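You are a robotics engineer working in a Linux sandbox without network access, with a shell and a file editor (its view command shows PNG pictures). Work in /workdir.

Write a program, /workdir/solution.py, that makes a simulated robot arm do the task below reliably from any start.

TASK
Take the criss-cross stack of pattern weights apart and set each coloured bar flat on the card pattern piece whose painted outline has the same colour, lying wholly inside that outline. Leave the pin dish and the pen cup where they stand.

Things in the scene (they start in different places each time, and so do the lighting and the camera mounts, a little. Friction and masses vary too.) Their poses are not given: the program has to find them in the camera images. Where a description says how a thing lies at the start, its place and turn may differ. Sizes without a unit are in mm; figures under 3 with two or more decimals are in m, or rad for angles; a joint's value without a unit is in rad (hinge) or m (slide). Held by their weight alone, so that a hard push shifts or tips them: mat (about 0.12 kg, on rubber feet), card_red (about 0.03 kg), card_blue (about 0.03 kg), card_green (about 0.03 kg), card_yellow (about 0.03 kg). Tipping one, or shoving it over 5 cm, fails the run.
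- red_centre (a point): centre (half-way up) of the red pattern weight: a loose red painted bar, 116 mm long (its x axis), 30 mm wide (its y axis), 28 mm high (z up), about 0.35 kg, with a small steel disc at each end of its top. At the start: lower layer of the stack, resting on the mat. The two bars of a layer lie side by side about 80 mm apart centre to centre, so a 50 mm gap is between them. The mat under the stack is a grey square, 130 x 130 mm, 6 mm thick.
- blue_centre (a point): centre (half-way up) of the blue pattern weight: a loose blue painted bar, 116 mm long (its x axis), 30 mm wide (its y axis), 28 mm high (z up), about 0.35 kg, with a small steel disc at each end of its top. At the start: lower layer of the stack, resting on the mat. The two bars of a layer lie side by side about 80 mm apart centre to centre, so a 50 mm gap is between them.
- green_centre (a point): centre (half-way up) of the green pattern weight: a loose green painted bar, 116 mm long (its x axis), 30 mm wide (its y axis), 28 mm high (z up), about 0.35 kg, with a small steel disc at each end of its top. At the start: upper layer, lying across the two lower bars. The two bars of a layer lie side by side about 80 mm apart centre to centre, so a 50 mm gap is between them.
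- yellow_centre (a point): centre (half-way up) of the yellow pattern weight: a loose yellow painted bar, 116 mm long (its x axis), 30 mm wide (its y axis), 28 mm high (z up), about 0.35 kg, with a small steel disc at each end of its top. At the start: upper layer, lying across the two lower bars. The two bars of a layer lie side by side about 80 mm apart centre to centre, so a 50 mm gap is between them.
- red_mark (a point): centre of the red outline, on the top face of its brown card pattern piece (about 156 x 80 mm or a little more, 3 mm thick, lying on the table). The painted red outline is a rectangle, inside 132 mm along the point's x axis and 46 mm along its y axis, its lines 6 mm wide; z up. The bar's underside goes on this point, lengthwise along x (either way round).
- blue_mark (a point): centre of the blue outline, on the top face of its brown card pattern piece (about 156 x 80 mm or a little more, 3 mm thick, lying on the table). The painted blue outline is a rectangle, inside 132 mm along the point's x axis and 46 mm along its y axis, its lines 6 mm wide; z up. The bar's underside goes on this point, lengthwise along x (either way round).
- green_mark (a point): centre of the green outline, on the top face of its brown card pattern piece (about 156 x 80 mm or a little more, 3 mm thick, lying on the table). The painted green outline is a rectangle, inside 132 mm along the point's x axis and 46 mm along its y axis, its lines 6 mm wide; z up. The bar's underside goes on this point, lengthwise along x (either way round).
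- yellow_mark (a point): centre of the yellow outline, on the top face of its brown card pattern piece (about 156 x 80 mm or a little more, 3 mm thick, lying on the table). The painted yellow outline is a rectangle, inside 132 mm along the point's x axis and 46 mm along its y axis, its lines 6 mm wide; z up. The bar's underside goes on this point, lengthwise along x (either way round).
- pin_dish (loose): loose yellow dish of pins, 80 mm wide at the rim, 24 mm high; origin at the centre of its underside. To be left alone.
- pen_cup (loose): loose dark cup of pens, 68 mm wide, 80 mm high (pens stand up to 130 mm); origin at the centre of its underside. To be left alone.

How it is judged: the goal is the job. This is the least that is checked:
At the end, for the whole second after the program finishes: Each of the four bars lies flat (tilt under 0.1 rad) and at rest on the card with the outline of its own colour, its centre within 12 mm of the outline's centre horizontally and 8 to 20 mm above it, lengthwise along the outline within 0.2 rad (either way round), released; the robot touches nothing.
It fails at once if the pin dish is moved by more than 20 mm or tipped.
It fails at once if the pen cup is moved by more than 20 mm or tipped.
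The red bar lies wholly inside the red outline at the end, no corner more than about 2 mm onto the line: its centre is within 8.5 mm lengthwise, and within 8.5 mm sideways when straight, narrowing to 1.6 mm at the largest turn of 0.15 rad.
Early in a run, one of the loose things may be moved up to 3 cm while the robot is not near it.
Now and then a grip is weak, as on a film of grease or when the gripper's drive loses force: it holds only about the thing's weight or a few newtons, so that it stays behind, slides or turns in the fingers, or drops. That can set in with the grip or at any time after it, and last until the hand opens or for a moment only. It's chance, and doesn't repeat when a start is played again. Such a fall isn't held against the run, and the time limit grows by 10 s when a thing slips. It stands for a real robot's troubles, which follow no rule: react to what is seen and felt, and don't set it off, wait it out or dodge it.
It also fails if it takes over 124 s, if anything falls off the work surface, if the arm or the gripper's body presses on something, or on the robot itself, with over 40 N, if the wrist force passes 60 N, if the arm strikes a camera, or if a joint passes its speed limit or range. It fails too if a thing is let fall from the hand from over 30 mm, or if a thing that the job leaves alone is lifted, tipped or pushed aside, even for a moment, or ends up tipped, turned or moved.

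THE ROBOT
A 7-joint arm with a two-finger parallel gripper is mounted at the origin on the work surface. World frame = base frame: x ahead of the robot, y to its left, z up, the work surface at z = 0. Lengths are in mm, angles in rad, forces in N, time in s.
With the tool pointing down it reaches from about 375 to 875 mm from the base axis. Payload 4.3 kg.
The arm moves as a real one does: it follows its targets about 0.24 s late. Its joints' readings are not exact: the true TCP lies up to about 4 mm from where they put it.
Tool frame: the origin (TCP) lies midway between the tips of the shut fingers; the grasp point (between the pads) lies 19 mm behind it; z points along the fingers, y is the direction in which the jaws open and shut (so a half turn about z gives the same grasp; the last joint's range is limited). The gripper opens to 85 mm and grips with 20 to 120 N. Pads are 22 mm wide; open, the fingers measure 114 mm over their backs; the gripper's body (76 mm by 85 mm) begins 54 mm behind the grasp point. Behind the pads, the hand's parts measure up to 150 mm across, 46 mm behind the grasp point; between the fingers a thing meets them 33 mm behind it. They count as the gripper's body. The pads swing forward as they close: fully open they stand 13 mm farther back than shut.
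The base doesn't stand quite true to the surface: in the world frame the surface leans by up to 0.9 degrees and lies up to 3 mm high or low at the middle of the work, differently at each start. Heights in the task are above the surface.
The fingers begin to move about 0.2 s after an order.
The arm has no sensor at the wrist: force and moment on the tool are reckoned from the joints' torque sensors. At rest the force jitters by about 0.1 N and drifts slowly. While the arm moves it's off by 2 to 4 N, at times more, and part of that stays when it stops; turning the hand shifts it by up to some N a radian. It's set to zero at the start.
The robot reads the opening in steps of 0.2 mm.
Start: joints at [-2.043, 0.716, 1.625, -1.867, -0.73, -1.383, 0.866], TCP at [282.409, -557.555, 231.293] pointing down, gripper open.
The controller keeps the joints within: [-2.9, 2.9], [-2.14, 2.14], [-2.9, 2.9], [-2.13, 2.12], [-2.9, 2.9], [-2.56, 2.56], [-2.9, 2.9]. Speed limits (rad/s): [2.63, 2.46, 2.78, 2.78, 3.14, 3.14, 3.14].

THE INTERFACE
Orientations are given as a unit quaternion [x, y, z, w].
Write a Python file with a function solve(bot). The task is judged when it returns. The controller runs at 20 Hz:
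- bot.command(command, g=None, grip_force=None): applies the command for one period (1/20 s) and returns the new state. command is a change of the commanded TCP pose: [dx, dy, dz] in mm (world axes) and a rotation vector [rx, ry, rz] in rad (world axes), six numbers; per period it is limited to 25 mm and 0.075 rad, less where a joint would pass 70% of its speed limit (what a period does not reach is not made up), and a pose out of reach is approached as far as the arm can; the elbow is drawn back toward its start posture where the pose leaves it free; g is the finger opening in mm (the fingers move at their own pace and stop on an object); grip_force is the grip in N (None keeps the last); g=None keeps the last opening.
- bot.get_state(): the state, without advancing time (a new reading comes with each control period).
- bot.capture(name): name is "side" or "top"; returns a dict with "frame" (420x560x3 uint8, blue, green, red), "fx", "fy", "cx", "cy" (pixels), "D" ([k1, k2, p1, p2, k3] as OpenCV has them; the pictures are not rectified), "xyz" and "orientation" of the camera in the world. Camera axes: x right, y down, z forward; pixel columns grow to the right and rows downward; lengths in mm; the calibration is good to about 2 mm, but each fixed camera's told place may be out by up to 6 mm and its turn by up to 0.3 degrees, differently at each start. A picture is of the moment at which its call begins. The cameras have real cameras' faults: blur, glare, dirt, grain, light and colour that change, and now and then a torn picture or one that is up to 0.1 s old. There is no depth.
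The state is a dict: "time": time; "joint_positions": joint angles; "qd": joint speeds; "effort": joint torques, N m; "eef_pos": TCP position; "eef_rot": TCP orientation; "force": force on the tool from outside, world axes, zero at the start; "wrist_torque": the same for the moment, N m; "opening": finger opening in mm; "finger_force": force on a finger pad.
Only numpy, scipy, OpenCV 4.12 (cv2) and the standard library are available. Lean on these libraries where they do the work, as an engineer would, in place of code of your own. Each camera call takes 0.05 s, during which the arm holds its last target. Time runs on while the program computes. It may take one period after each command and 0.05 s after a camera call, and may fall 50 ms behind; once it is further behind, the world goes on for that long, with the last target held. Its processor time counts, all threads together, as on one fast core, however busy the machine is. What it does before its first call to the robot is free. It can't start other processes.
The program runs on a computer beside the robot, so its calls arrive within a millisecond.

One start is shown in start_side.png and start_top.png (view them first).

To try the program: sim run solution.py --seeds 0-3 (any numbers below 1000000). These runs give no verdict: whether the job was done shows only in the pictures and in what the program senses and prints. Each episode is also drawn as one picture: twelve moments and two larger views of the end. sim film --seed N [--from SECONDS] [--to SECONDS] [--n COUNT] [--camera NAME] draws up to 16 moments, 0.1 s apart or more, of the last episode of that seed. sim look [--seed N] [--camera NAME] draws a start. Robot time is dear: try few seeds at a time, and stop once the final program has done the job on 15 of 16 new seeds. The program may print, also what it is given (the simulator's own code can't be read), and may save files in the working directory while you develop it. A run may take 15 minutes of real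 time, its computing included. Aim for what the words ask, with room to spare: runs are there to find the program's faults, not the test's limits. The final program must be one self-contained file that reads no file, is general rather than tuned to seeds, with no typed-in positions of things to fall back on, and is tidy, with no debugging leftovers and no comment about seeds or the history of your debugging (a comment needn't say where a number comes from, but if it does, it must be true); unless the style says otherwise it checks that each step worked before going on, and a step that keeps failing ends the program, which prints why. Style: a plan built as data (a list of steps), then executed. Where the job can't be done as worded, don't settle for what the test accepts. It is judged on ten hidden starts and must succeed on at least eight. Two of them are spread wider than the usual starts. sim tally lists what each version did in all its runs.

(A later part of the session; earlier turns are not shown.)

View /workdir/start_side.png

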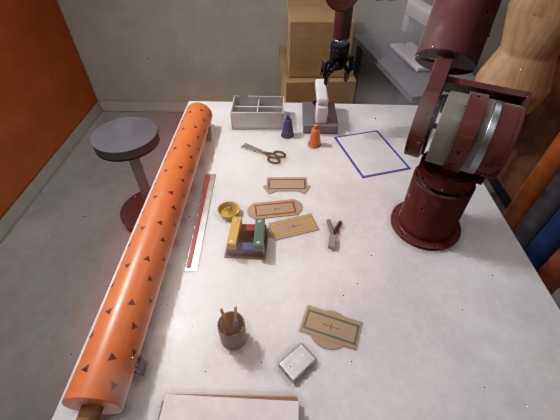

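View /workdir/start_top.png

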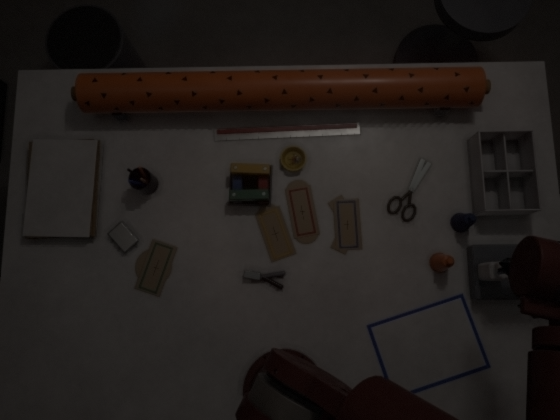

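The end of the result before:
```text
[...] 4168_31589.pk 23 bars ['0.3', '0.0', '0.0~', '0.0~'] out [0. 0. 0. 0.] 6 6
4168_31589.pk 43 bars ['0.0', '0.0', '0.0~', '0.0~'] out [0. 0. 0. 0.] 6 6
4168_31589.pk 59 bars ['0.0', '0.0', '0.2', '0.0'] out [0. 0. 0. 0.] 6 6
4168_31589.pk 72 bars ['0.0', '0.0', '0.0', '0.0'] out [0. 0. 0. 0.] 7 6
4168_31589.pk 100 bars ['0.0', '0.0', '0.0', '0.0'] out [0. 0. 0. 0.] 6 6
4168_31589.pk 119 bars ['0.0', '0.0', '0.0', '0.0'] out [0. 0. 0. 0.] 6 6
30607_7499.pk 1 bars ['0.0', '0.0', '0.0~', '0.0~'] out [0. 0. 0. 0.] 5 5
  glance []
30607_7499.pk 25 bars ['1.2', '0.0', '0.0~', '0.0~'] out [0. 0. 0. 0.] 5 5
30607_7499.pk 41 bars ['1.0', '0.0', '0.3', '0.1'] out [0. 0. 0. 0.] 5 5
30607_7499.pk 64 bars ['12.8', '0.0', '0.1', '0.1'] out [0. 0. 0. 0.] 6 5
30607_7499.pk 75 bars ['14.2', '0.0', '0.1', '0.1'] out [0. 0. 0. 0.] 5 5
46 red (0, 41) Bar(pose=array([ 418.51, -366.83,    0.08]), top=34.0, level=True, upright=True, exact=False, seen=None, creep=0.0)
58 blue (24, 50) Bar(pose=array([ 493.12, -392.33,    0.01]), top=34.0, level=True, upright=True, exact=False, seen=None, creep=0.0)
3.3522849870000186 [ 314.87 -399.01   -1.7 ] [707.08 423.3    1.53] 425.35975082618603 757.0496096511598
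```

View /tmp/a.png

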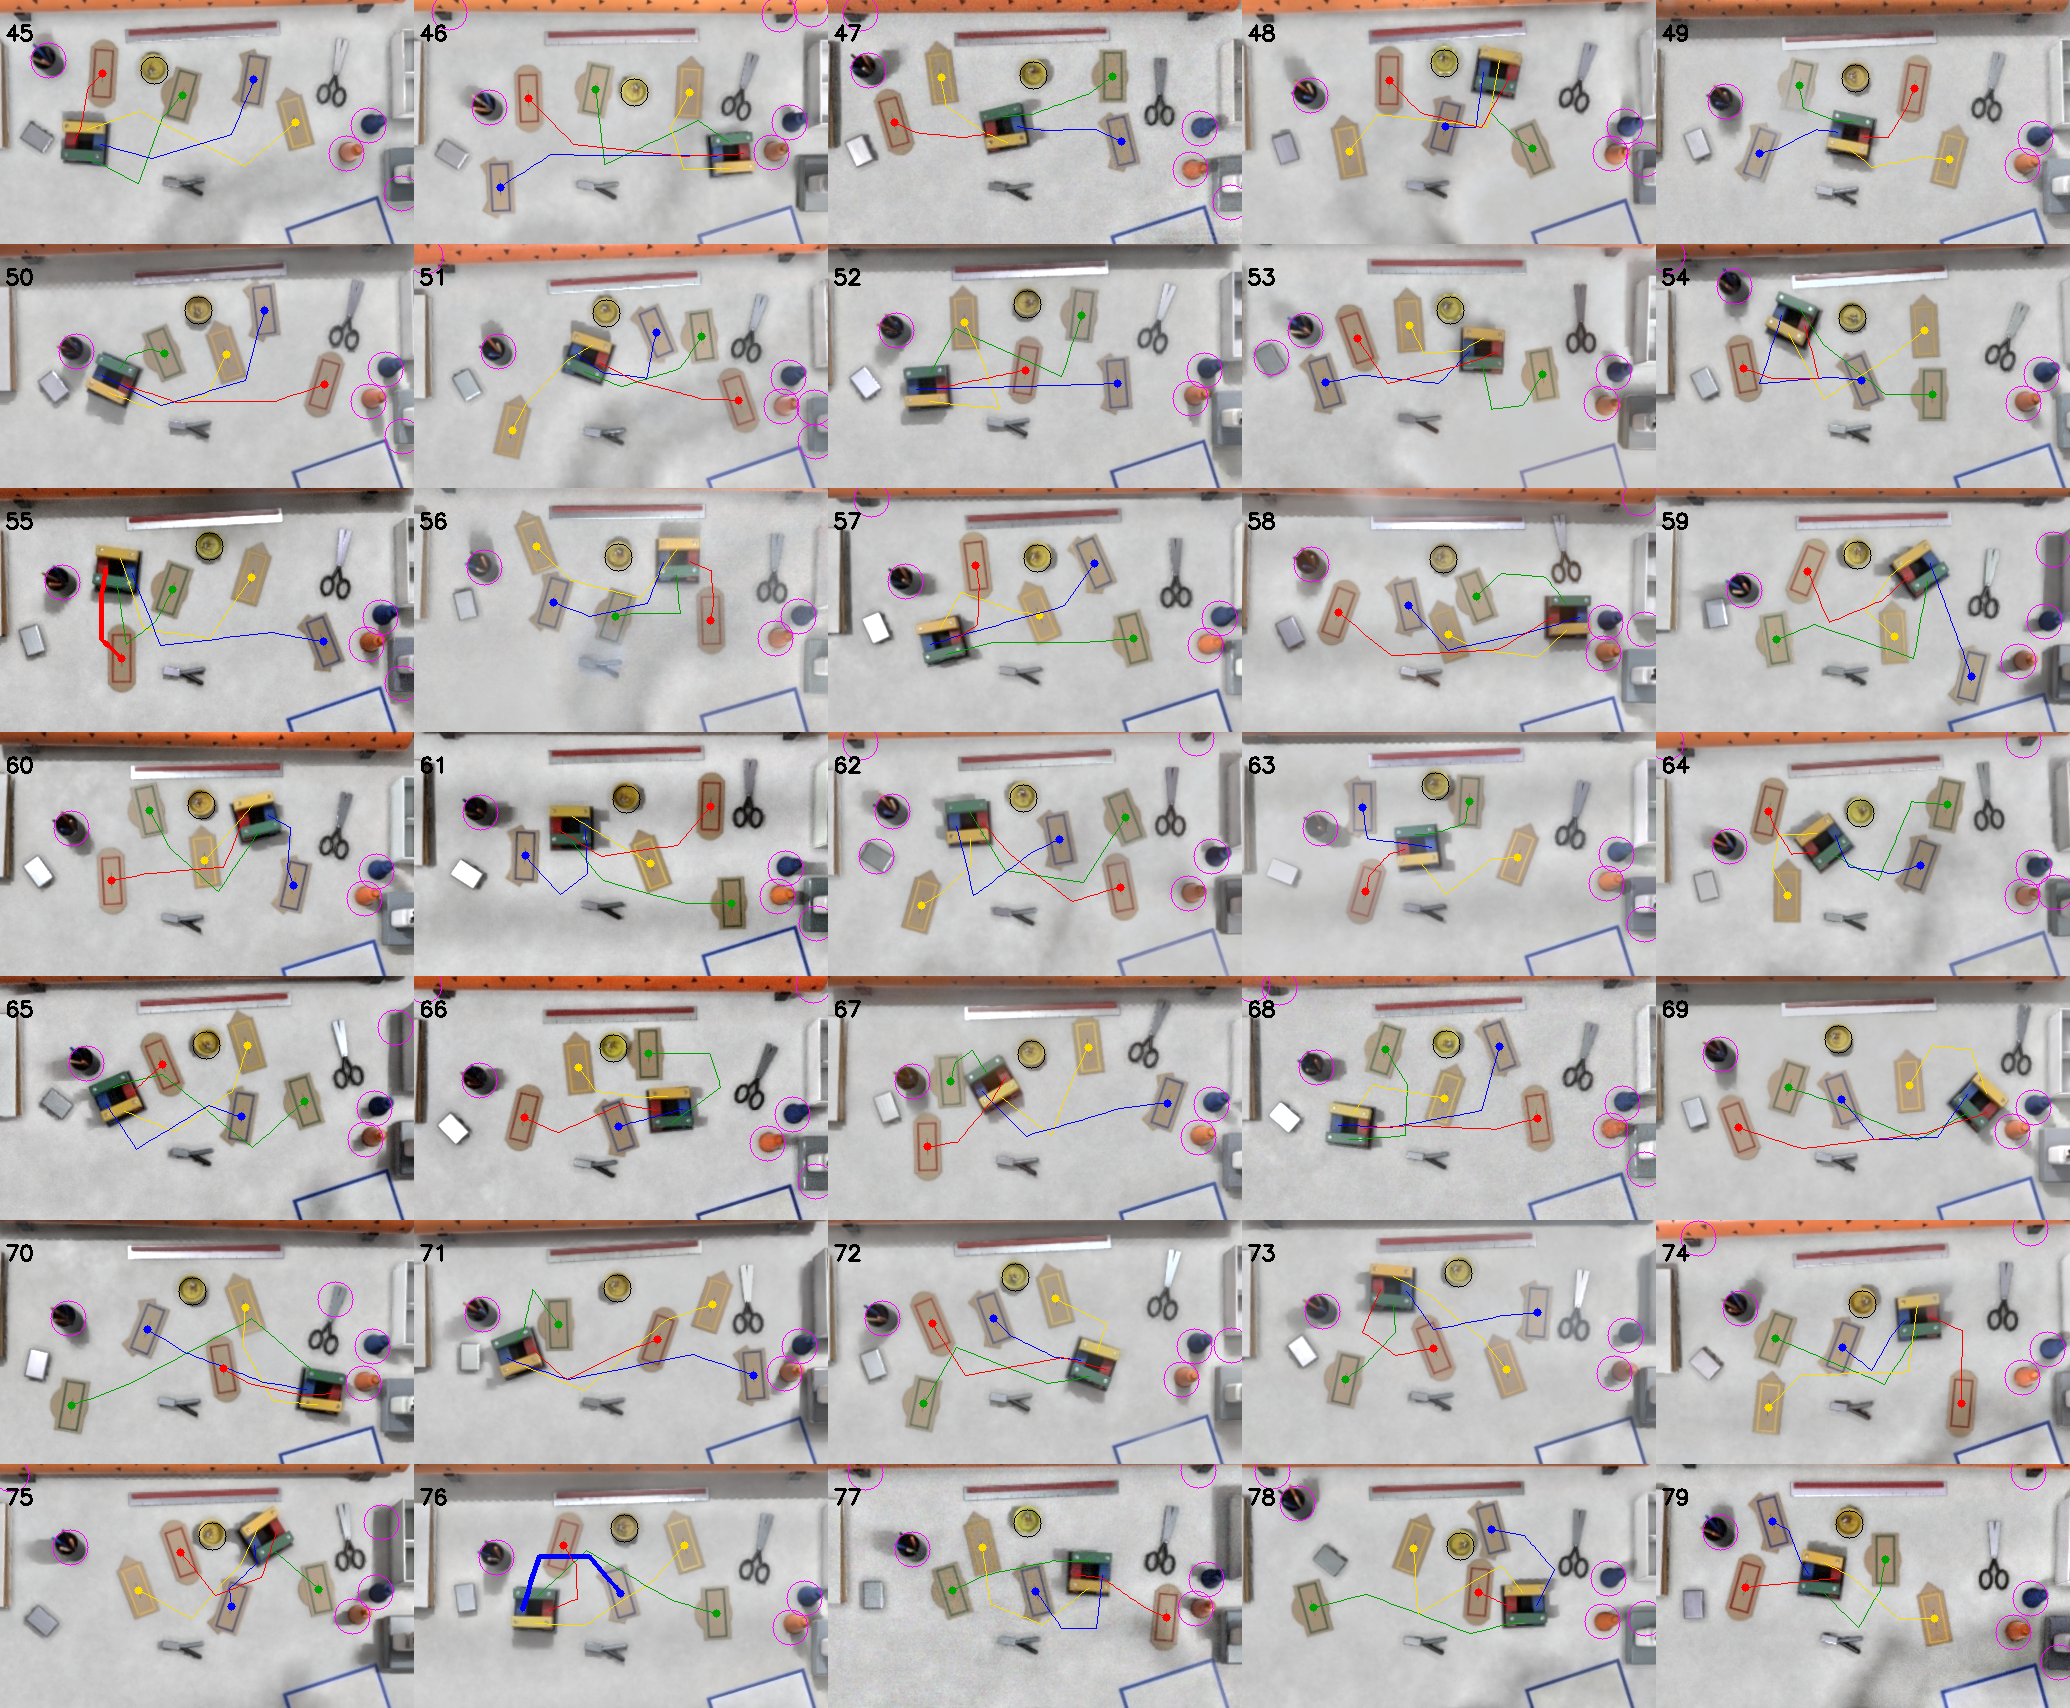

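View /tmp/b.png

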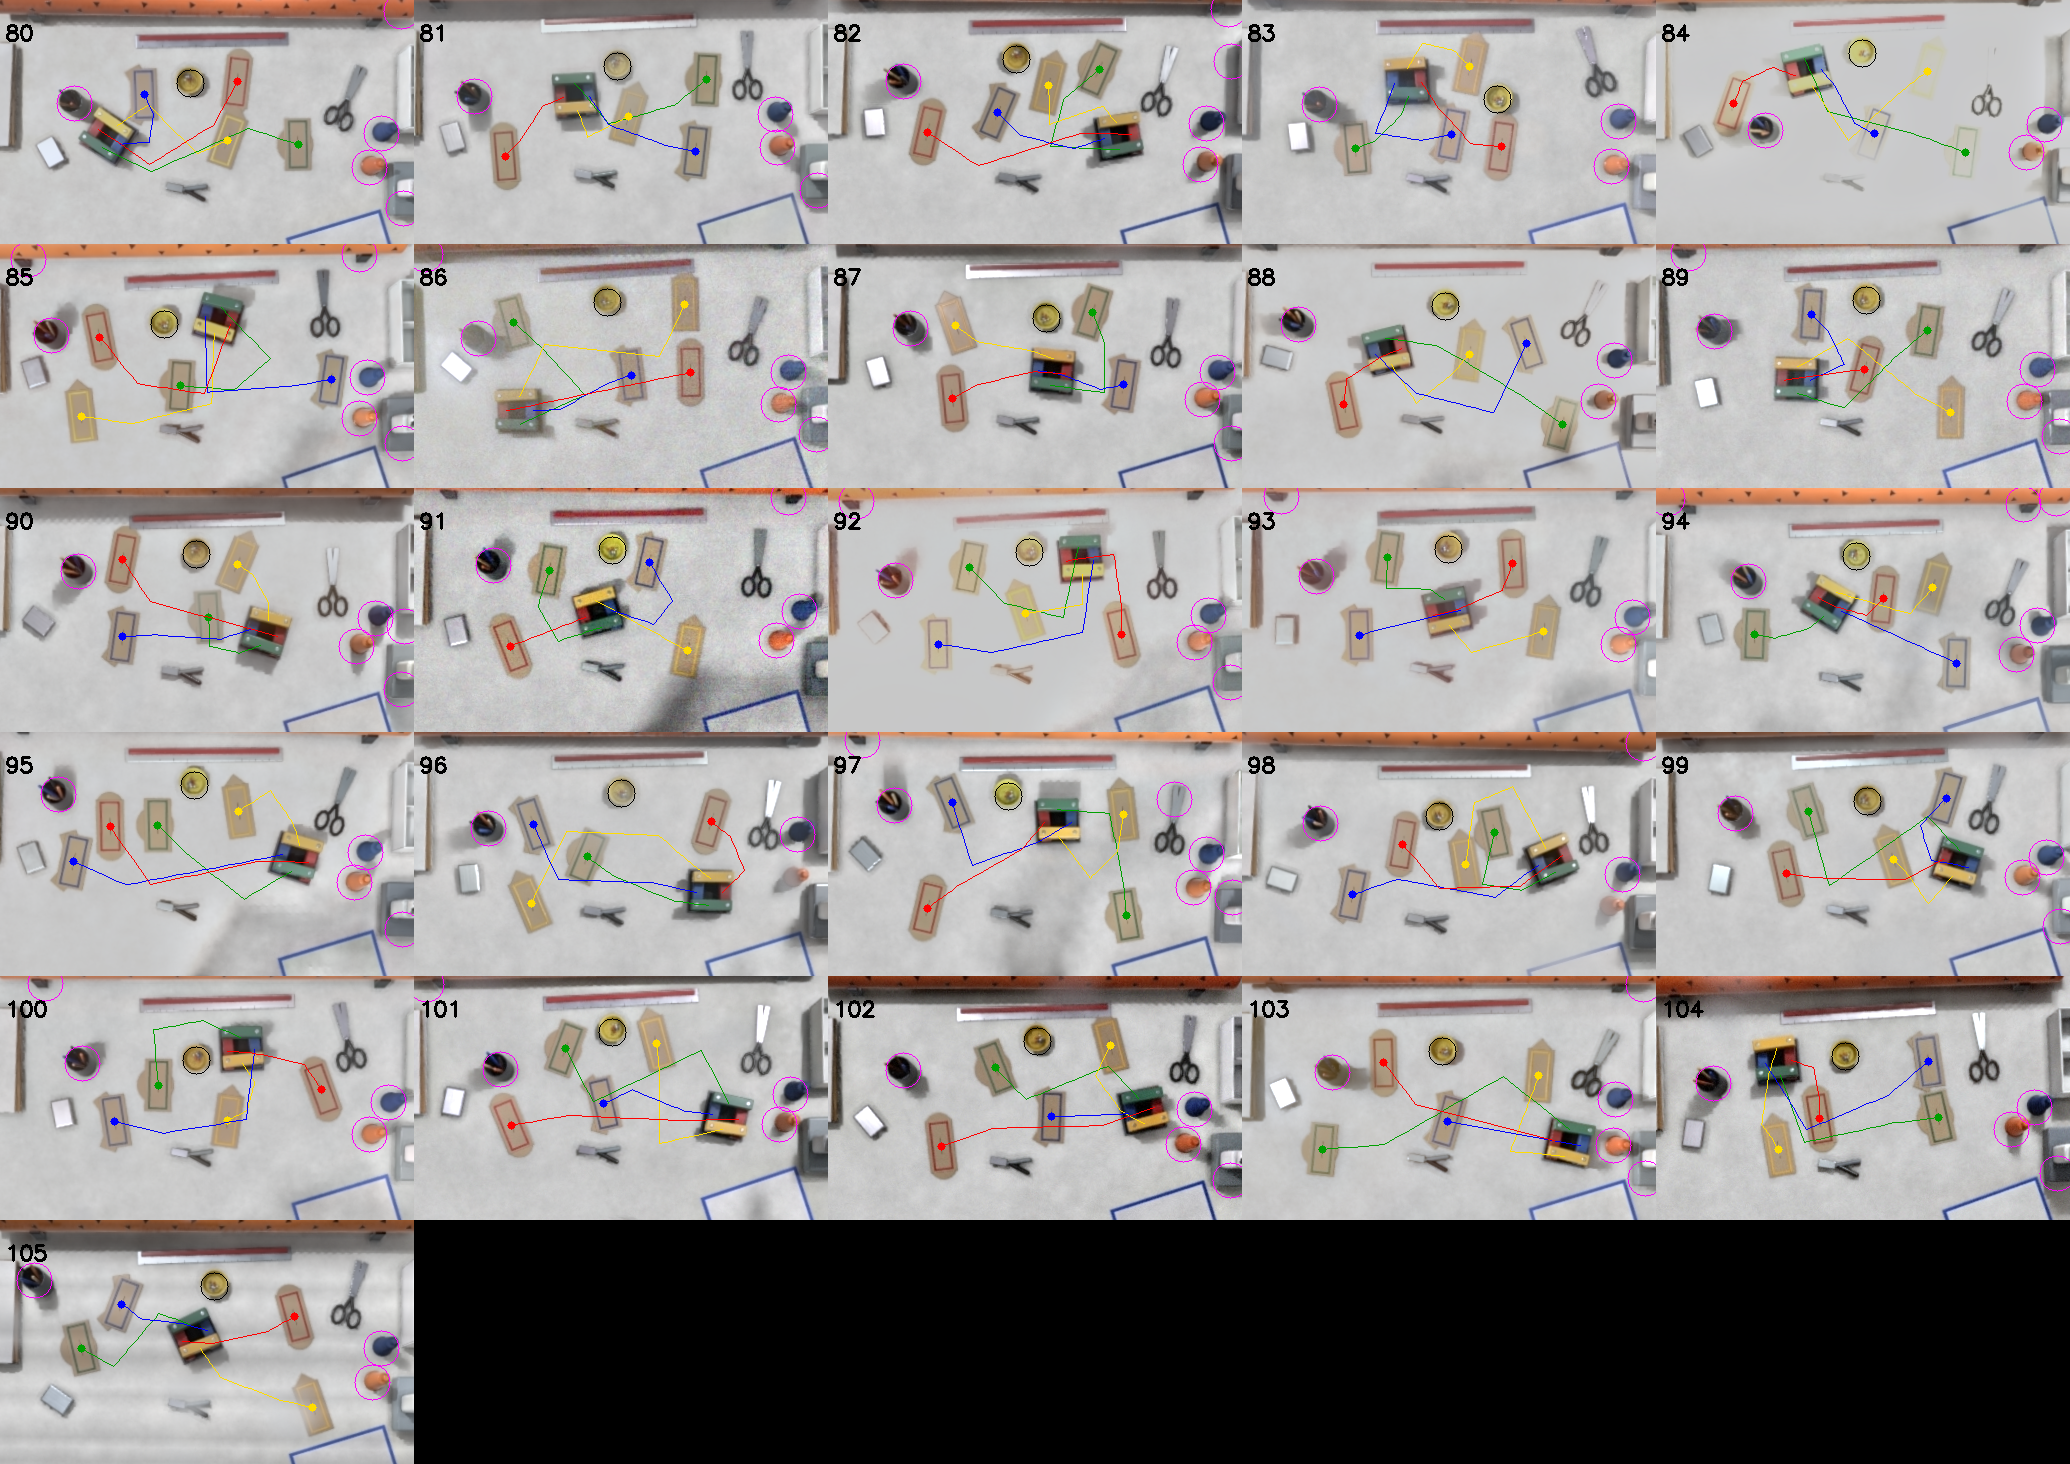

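```bash
cd /workdir; mv data/r2230607_7499.pk data/old/; cp data/r2230607_7498.pk data/old/; awk 'length>120' solution.py; grep -nE "DBG|HP|NOISE" solution.py; sim run solution.py --seeds 22; sim run solution.py --seeds 213
```

```text
seed 22: ran (87.71 s, 3.46 s of it while the program computed)
  peaks (forces smoothed over 0.04 s; joint_speed as a share of its limit): {'wrist_N': 17.24, 'joint_speed': 0.67}
  printed:
     26.9 s  green bar laid, margin to its line 5.9 mm
     43.3 s  yellow bar laid, margin to its line 4.9 mm
     68.6 s  blue bar laid, margin to its line 5.4 mm
     68.6 s  red bar laid, margin to its line 5.9 mm
     86.4 s  green bar laid, margin to its line 7.1 mm
     86.4 s  yellow bar laid, margin to its line 4.9 mm
    Finished after 86.4 s.
    green: 7.1 mm inside its line
    yellow: 4.9 mm inside its line
    blue: 3.3 mm inside its line
    red: 4.1 mm inside its line
seed 22 drawn, picture: /workdir/pics/film_30_22.png
1 run
seed 213: ran (94.19 s, 3.29 s of it while the program computed)
  peaks (forces smoothed over 0.04 s; joint_speed as a share of its limit): {'wrist_N': 15.22, 'joint_speed': 0.64}
  printed:
     23.6 s  green bar laid, margin to its line -0.5 mm
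     37.7 s  yellow bar laid, margin to its line 4.4 mm
     67.9 s  blue bar laid, margin to its line 4.5 mm
     67.9 s  red bar laid, margin to its line 4.6 mm
     92.9 s  red bar laid, margin to its line 3.7 mm
     92.9 s  blue bar laid, margin to its line 5.5 mm
     92.9 s  yellow bar laid, margin to its line 6.4 mm
     92.9 s  green bar laid, margin to its line 6.3 mm
    Finished after 92.9 s.
    green: 6.3 mm inside its line
    yellow: 6.4 mm inside its line
    blue: 5.5 mm inside its line
    red: 3.7 mm inside its line
seed 213 drawn, picture: /workdir/pics/film_31_213.png
1 run
```

View /workdir/pics/film_31_213.png

```bash
cd /workdir; sim tally | tail -2; sim run solution.py --seeds 40-43
```

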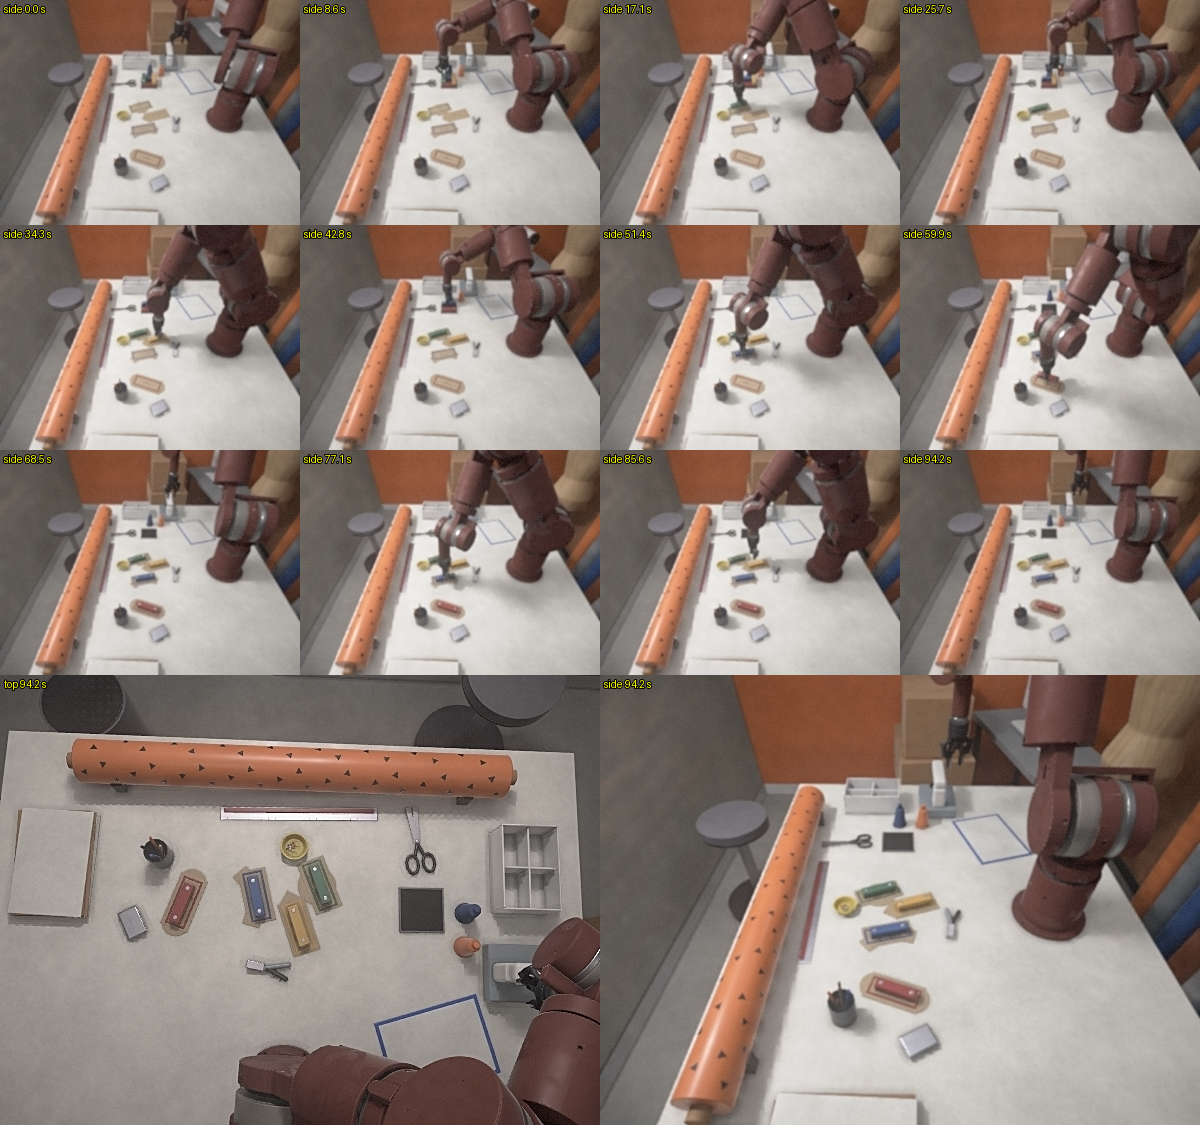

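```text
version 11, dev/logged.py: 2 runs, on seeds 22-23; peak wrist force 69 N, highest fall 0 mm, largest shift of a thing to be left alone 0 mm
version 12, solution.py as it stands: 2 runs, on seeds 22,213; peak wrist force 17 N, highest fall 1 mm, largest shift of a thing to be left alone 0 mm
seed 40: ran (103.67 s, 3.92 s of it while the program computed)
  peaks (forces smoothed over 0.04 s; joint_speed as a share of its limit): {'wrist_N': 20.5, 'joint_speed': 0.66}
  printed:
     28.9 s  green bar laid, margin to its line 3.4 mm
     43.8 s  yellow bar laid, margin to its line 2.6 mm
     57.7 s  lift (red) failed: the bar has slipped out of the fingers
     60.4 s  blue bar laid, margin to its line 5.6 mm
     77.3 s  red bar laid, margin to its line 4.5 mm
    102.4 s  red bar laid, margin to its line 3.2 mm
    102.4 s  yellow bar laid, margin to its line 5.4 mm
    102.4 s  blue bar laid, margin to its line 7.3 mm
    102.4 s  green bar laid, margin to its line 4.9 mm
    Finished after 102.4 s.
    green: 4.9 mm inside its line
    yellow: 5.4 mm inside its line
    blue: 7.3 mm inside its line
    red: 3.2 mm inside its line
seed 41: ran (86.98 s, 3.73 s of it while the program computed)
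  peaks (forces smoothed over 0.04 s; joint_speed as a share of its limit): {'wrist_N': 22.58, 'joint_speed': 0.55}
  printed:
     25.3 s  green bar laid, margin to its line 1.0 mm
     42.9 s  yellow bar laid, margin to its line 5.7 mm
     47.6 s  lift (blue) failed: the bar has slipped out of the fingers
     74.7 s  blue bar laid, margin to its line 6.6 mm
     74.7 s  red bar laid, margin to its line 5.2 mm
     85.7 s  green bar laid, margin to its line 7.3 mm
    Finished after 85.7 s.
    green: 7.3 mm inside its line
    yellow: 4.9 mm inside its line
    blue: 5.2 mm inside its line
    red: 5.2 mm inside its line
seed 42: ran (90.61 s, 3.71 s of it while the program computed)
  peaks (forces smoothed over 0.04 s; joint_speed as a share of its limit): {'wrist_N': 20.78, 'joint_speed': 0.54}
  printed:
     24.3 s  green bar laid, margin to its line 2.0 mm
     40.6 s  yellow bar laid, margin to its line 1.5 mm
     64.6 s  blue bar laid, margin to its line 4.3 mm
     64.6 s  red bar laid, margin to its line 4.1 mm
     89.3 s  blue bar laid, margin to its line 5.1 mm
     89.3 s  green bar laid, margin to its line 7.1 mm
     89.3 s  yellow bar laid, margin to its line 7.4 mm
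     89.3 s  red bar laid, margin to its line 3.7 mm
    Finished after 89.3 s.
    green: 7.1 mm inside its line
    yellow: 7.4 mm inside its line
    blue: 5.1 mm inside its line
    red: 3.7 mm inside its line
seed 43: ran (92.53 s, 3.43 s of it while the program computed)
  peaks (forces smoothed over 0.04 s; joint_speed as a share of its limit): {'wrist_N': 24.28, 'joint_speed': 0.64}
  printed:
     26.7 s  green bar laid, margin to its line 5.1 mm
     42.5 s  yellow bar laid, margin to its line 5.1 mm
     70.0 s  blue bar laid, margin to its line 2.2 mm
     70.0 s  red bar laid, margin to its line 5.9 mm
     91.2 s  green bar laid, margin to its line 6.3 mm
     91.2 s  yellow bar laid, margin to its line 4.4 mm
     91.2 s  blue bar laid, margin to its line 3.8 mm
    Finished after 91.2 s.
    green: 6.3 mm inside its line
    yellow: 4.4 mm inside its line
    blue: 3.8 mm inside its line
    red: 5.3 mm inside its line
seed 40 drawn, picture: /workdir/pics/film_35_40.png
seed 41 drawn, picture: /workdir/pics/film_35_41.png
seed 42 drawn, picture: /workdir/pics/film_35_42.png
seed 43 drawn, picture: /workdir/pics/film_35_43.png
4 run
```

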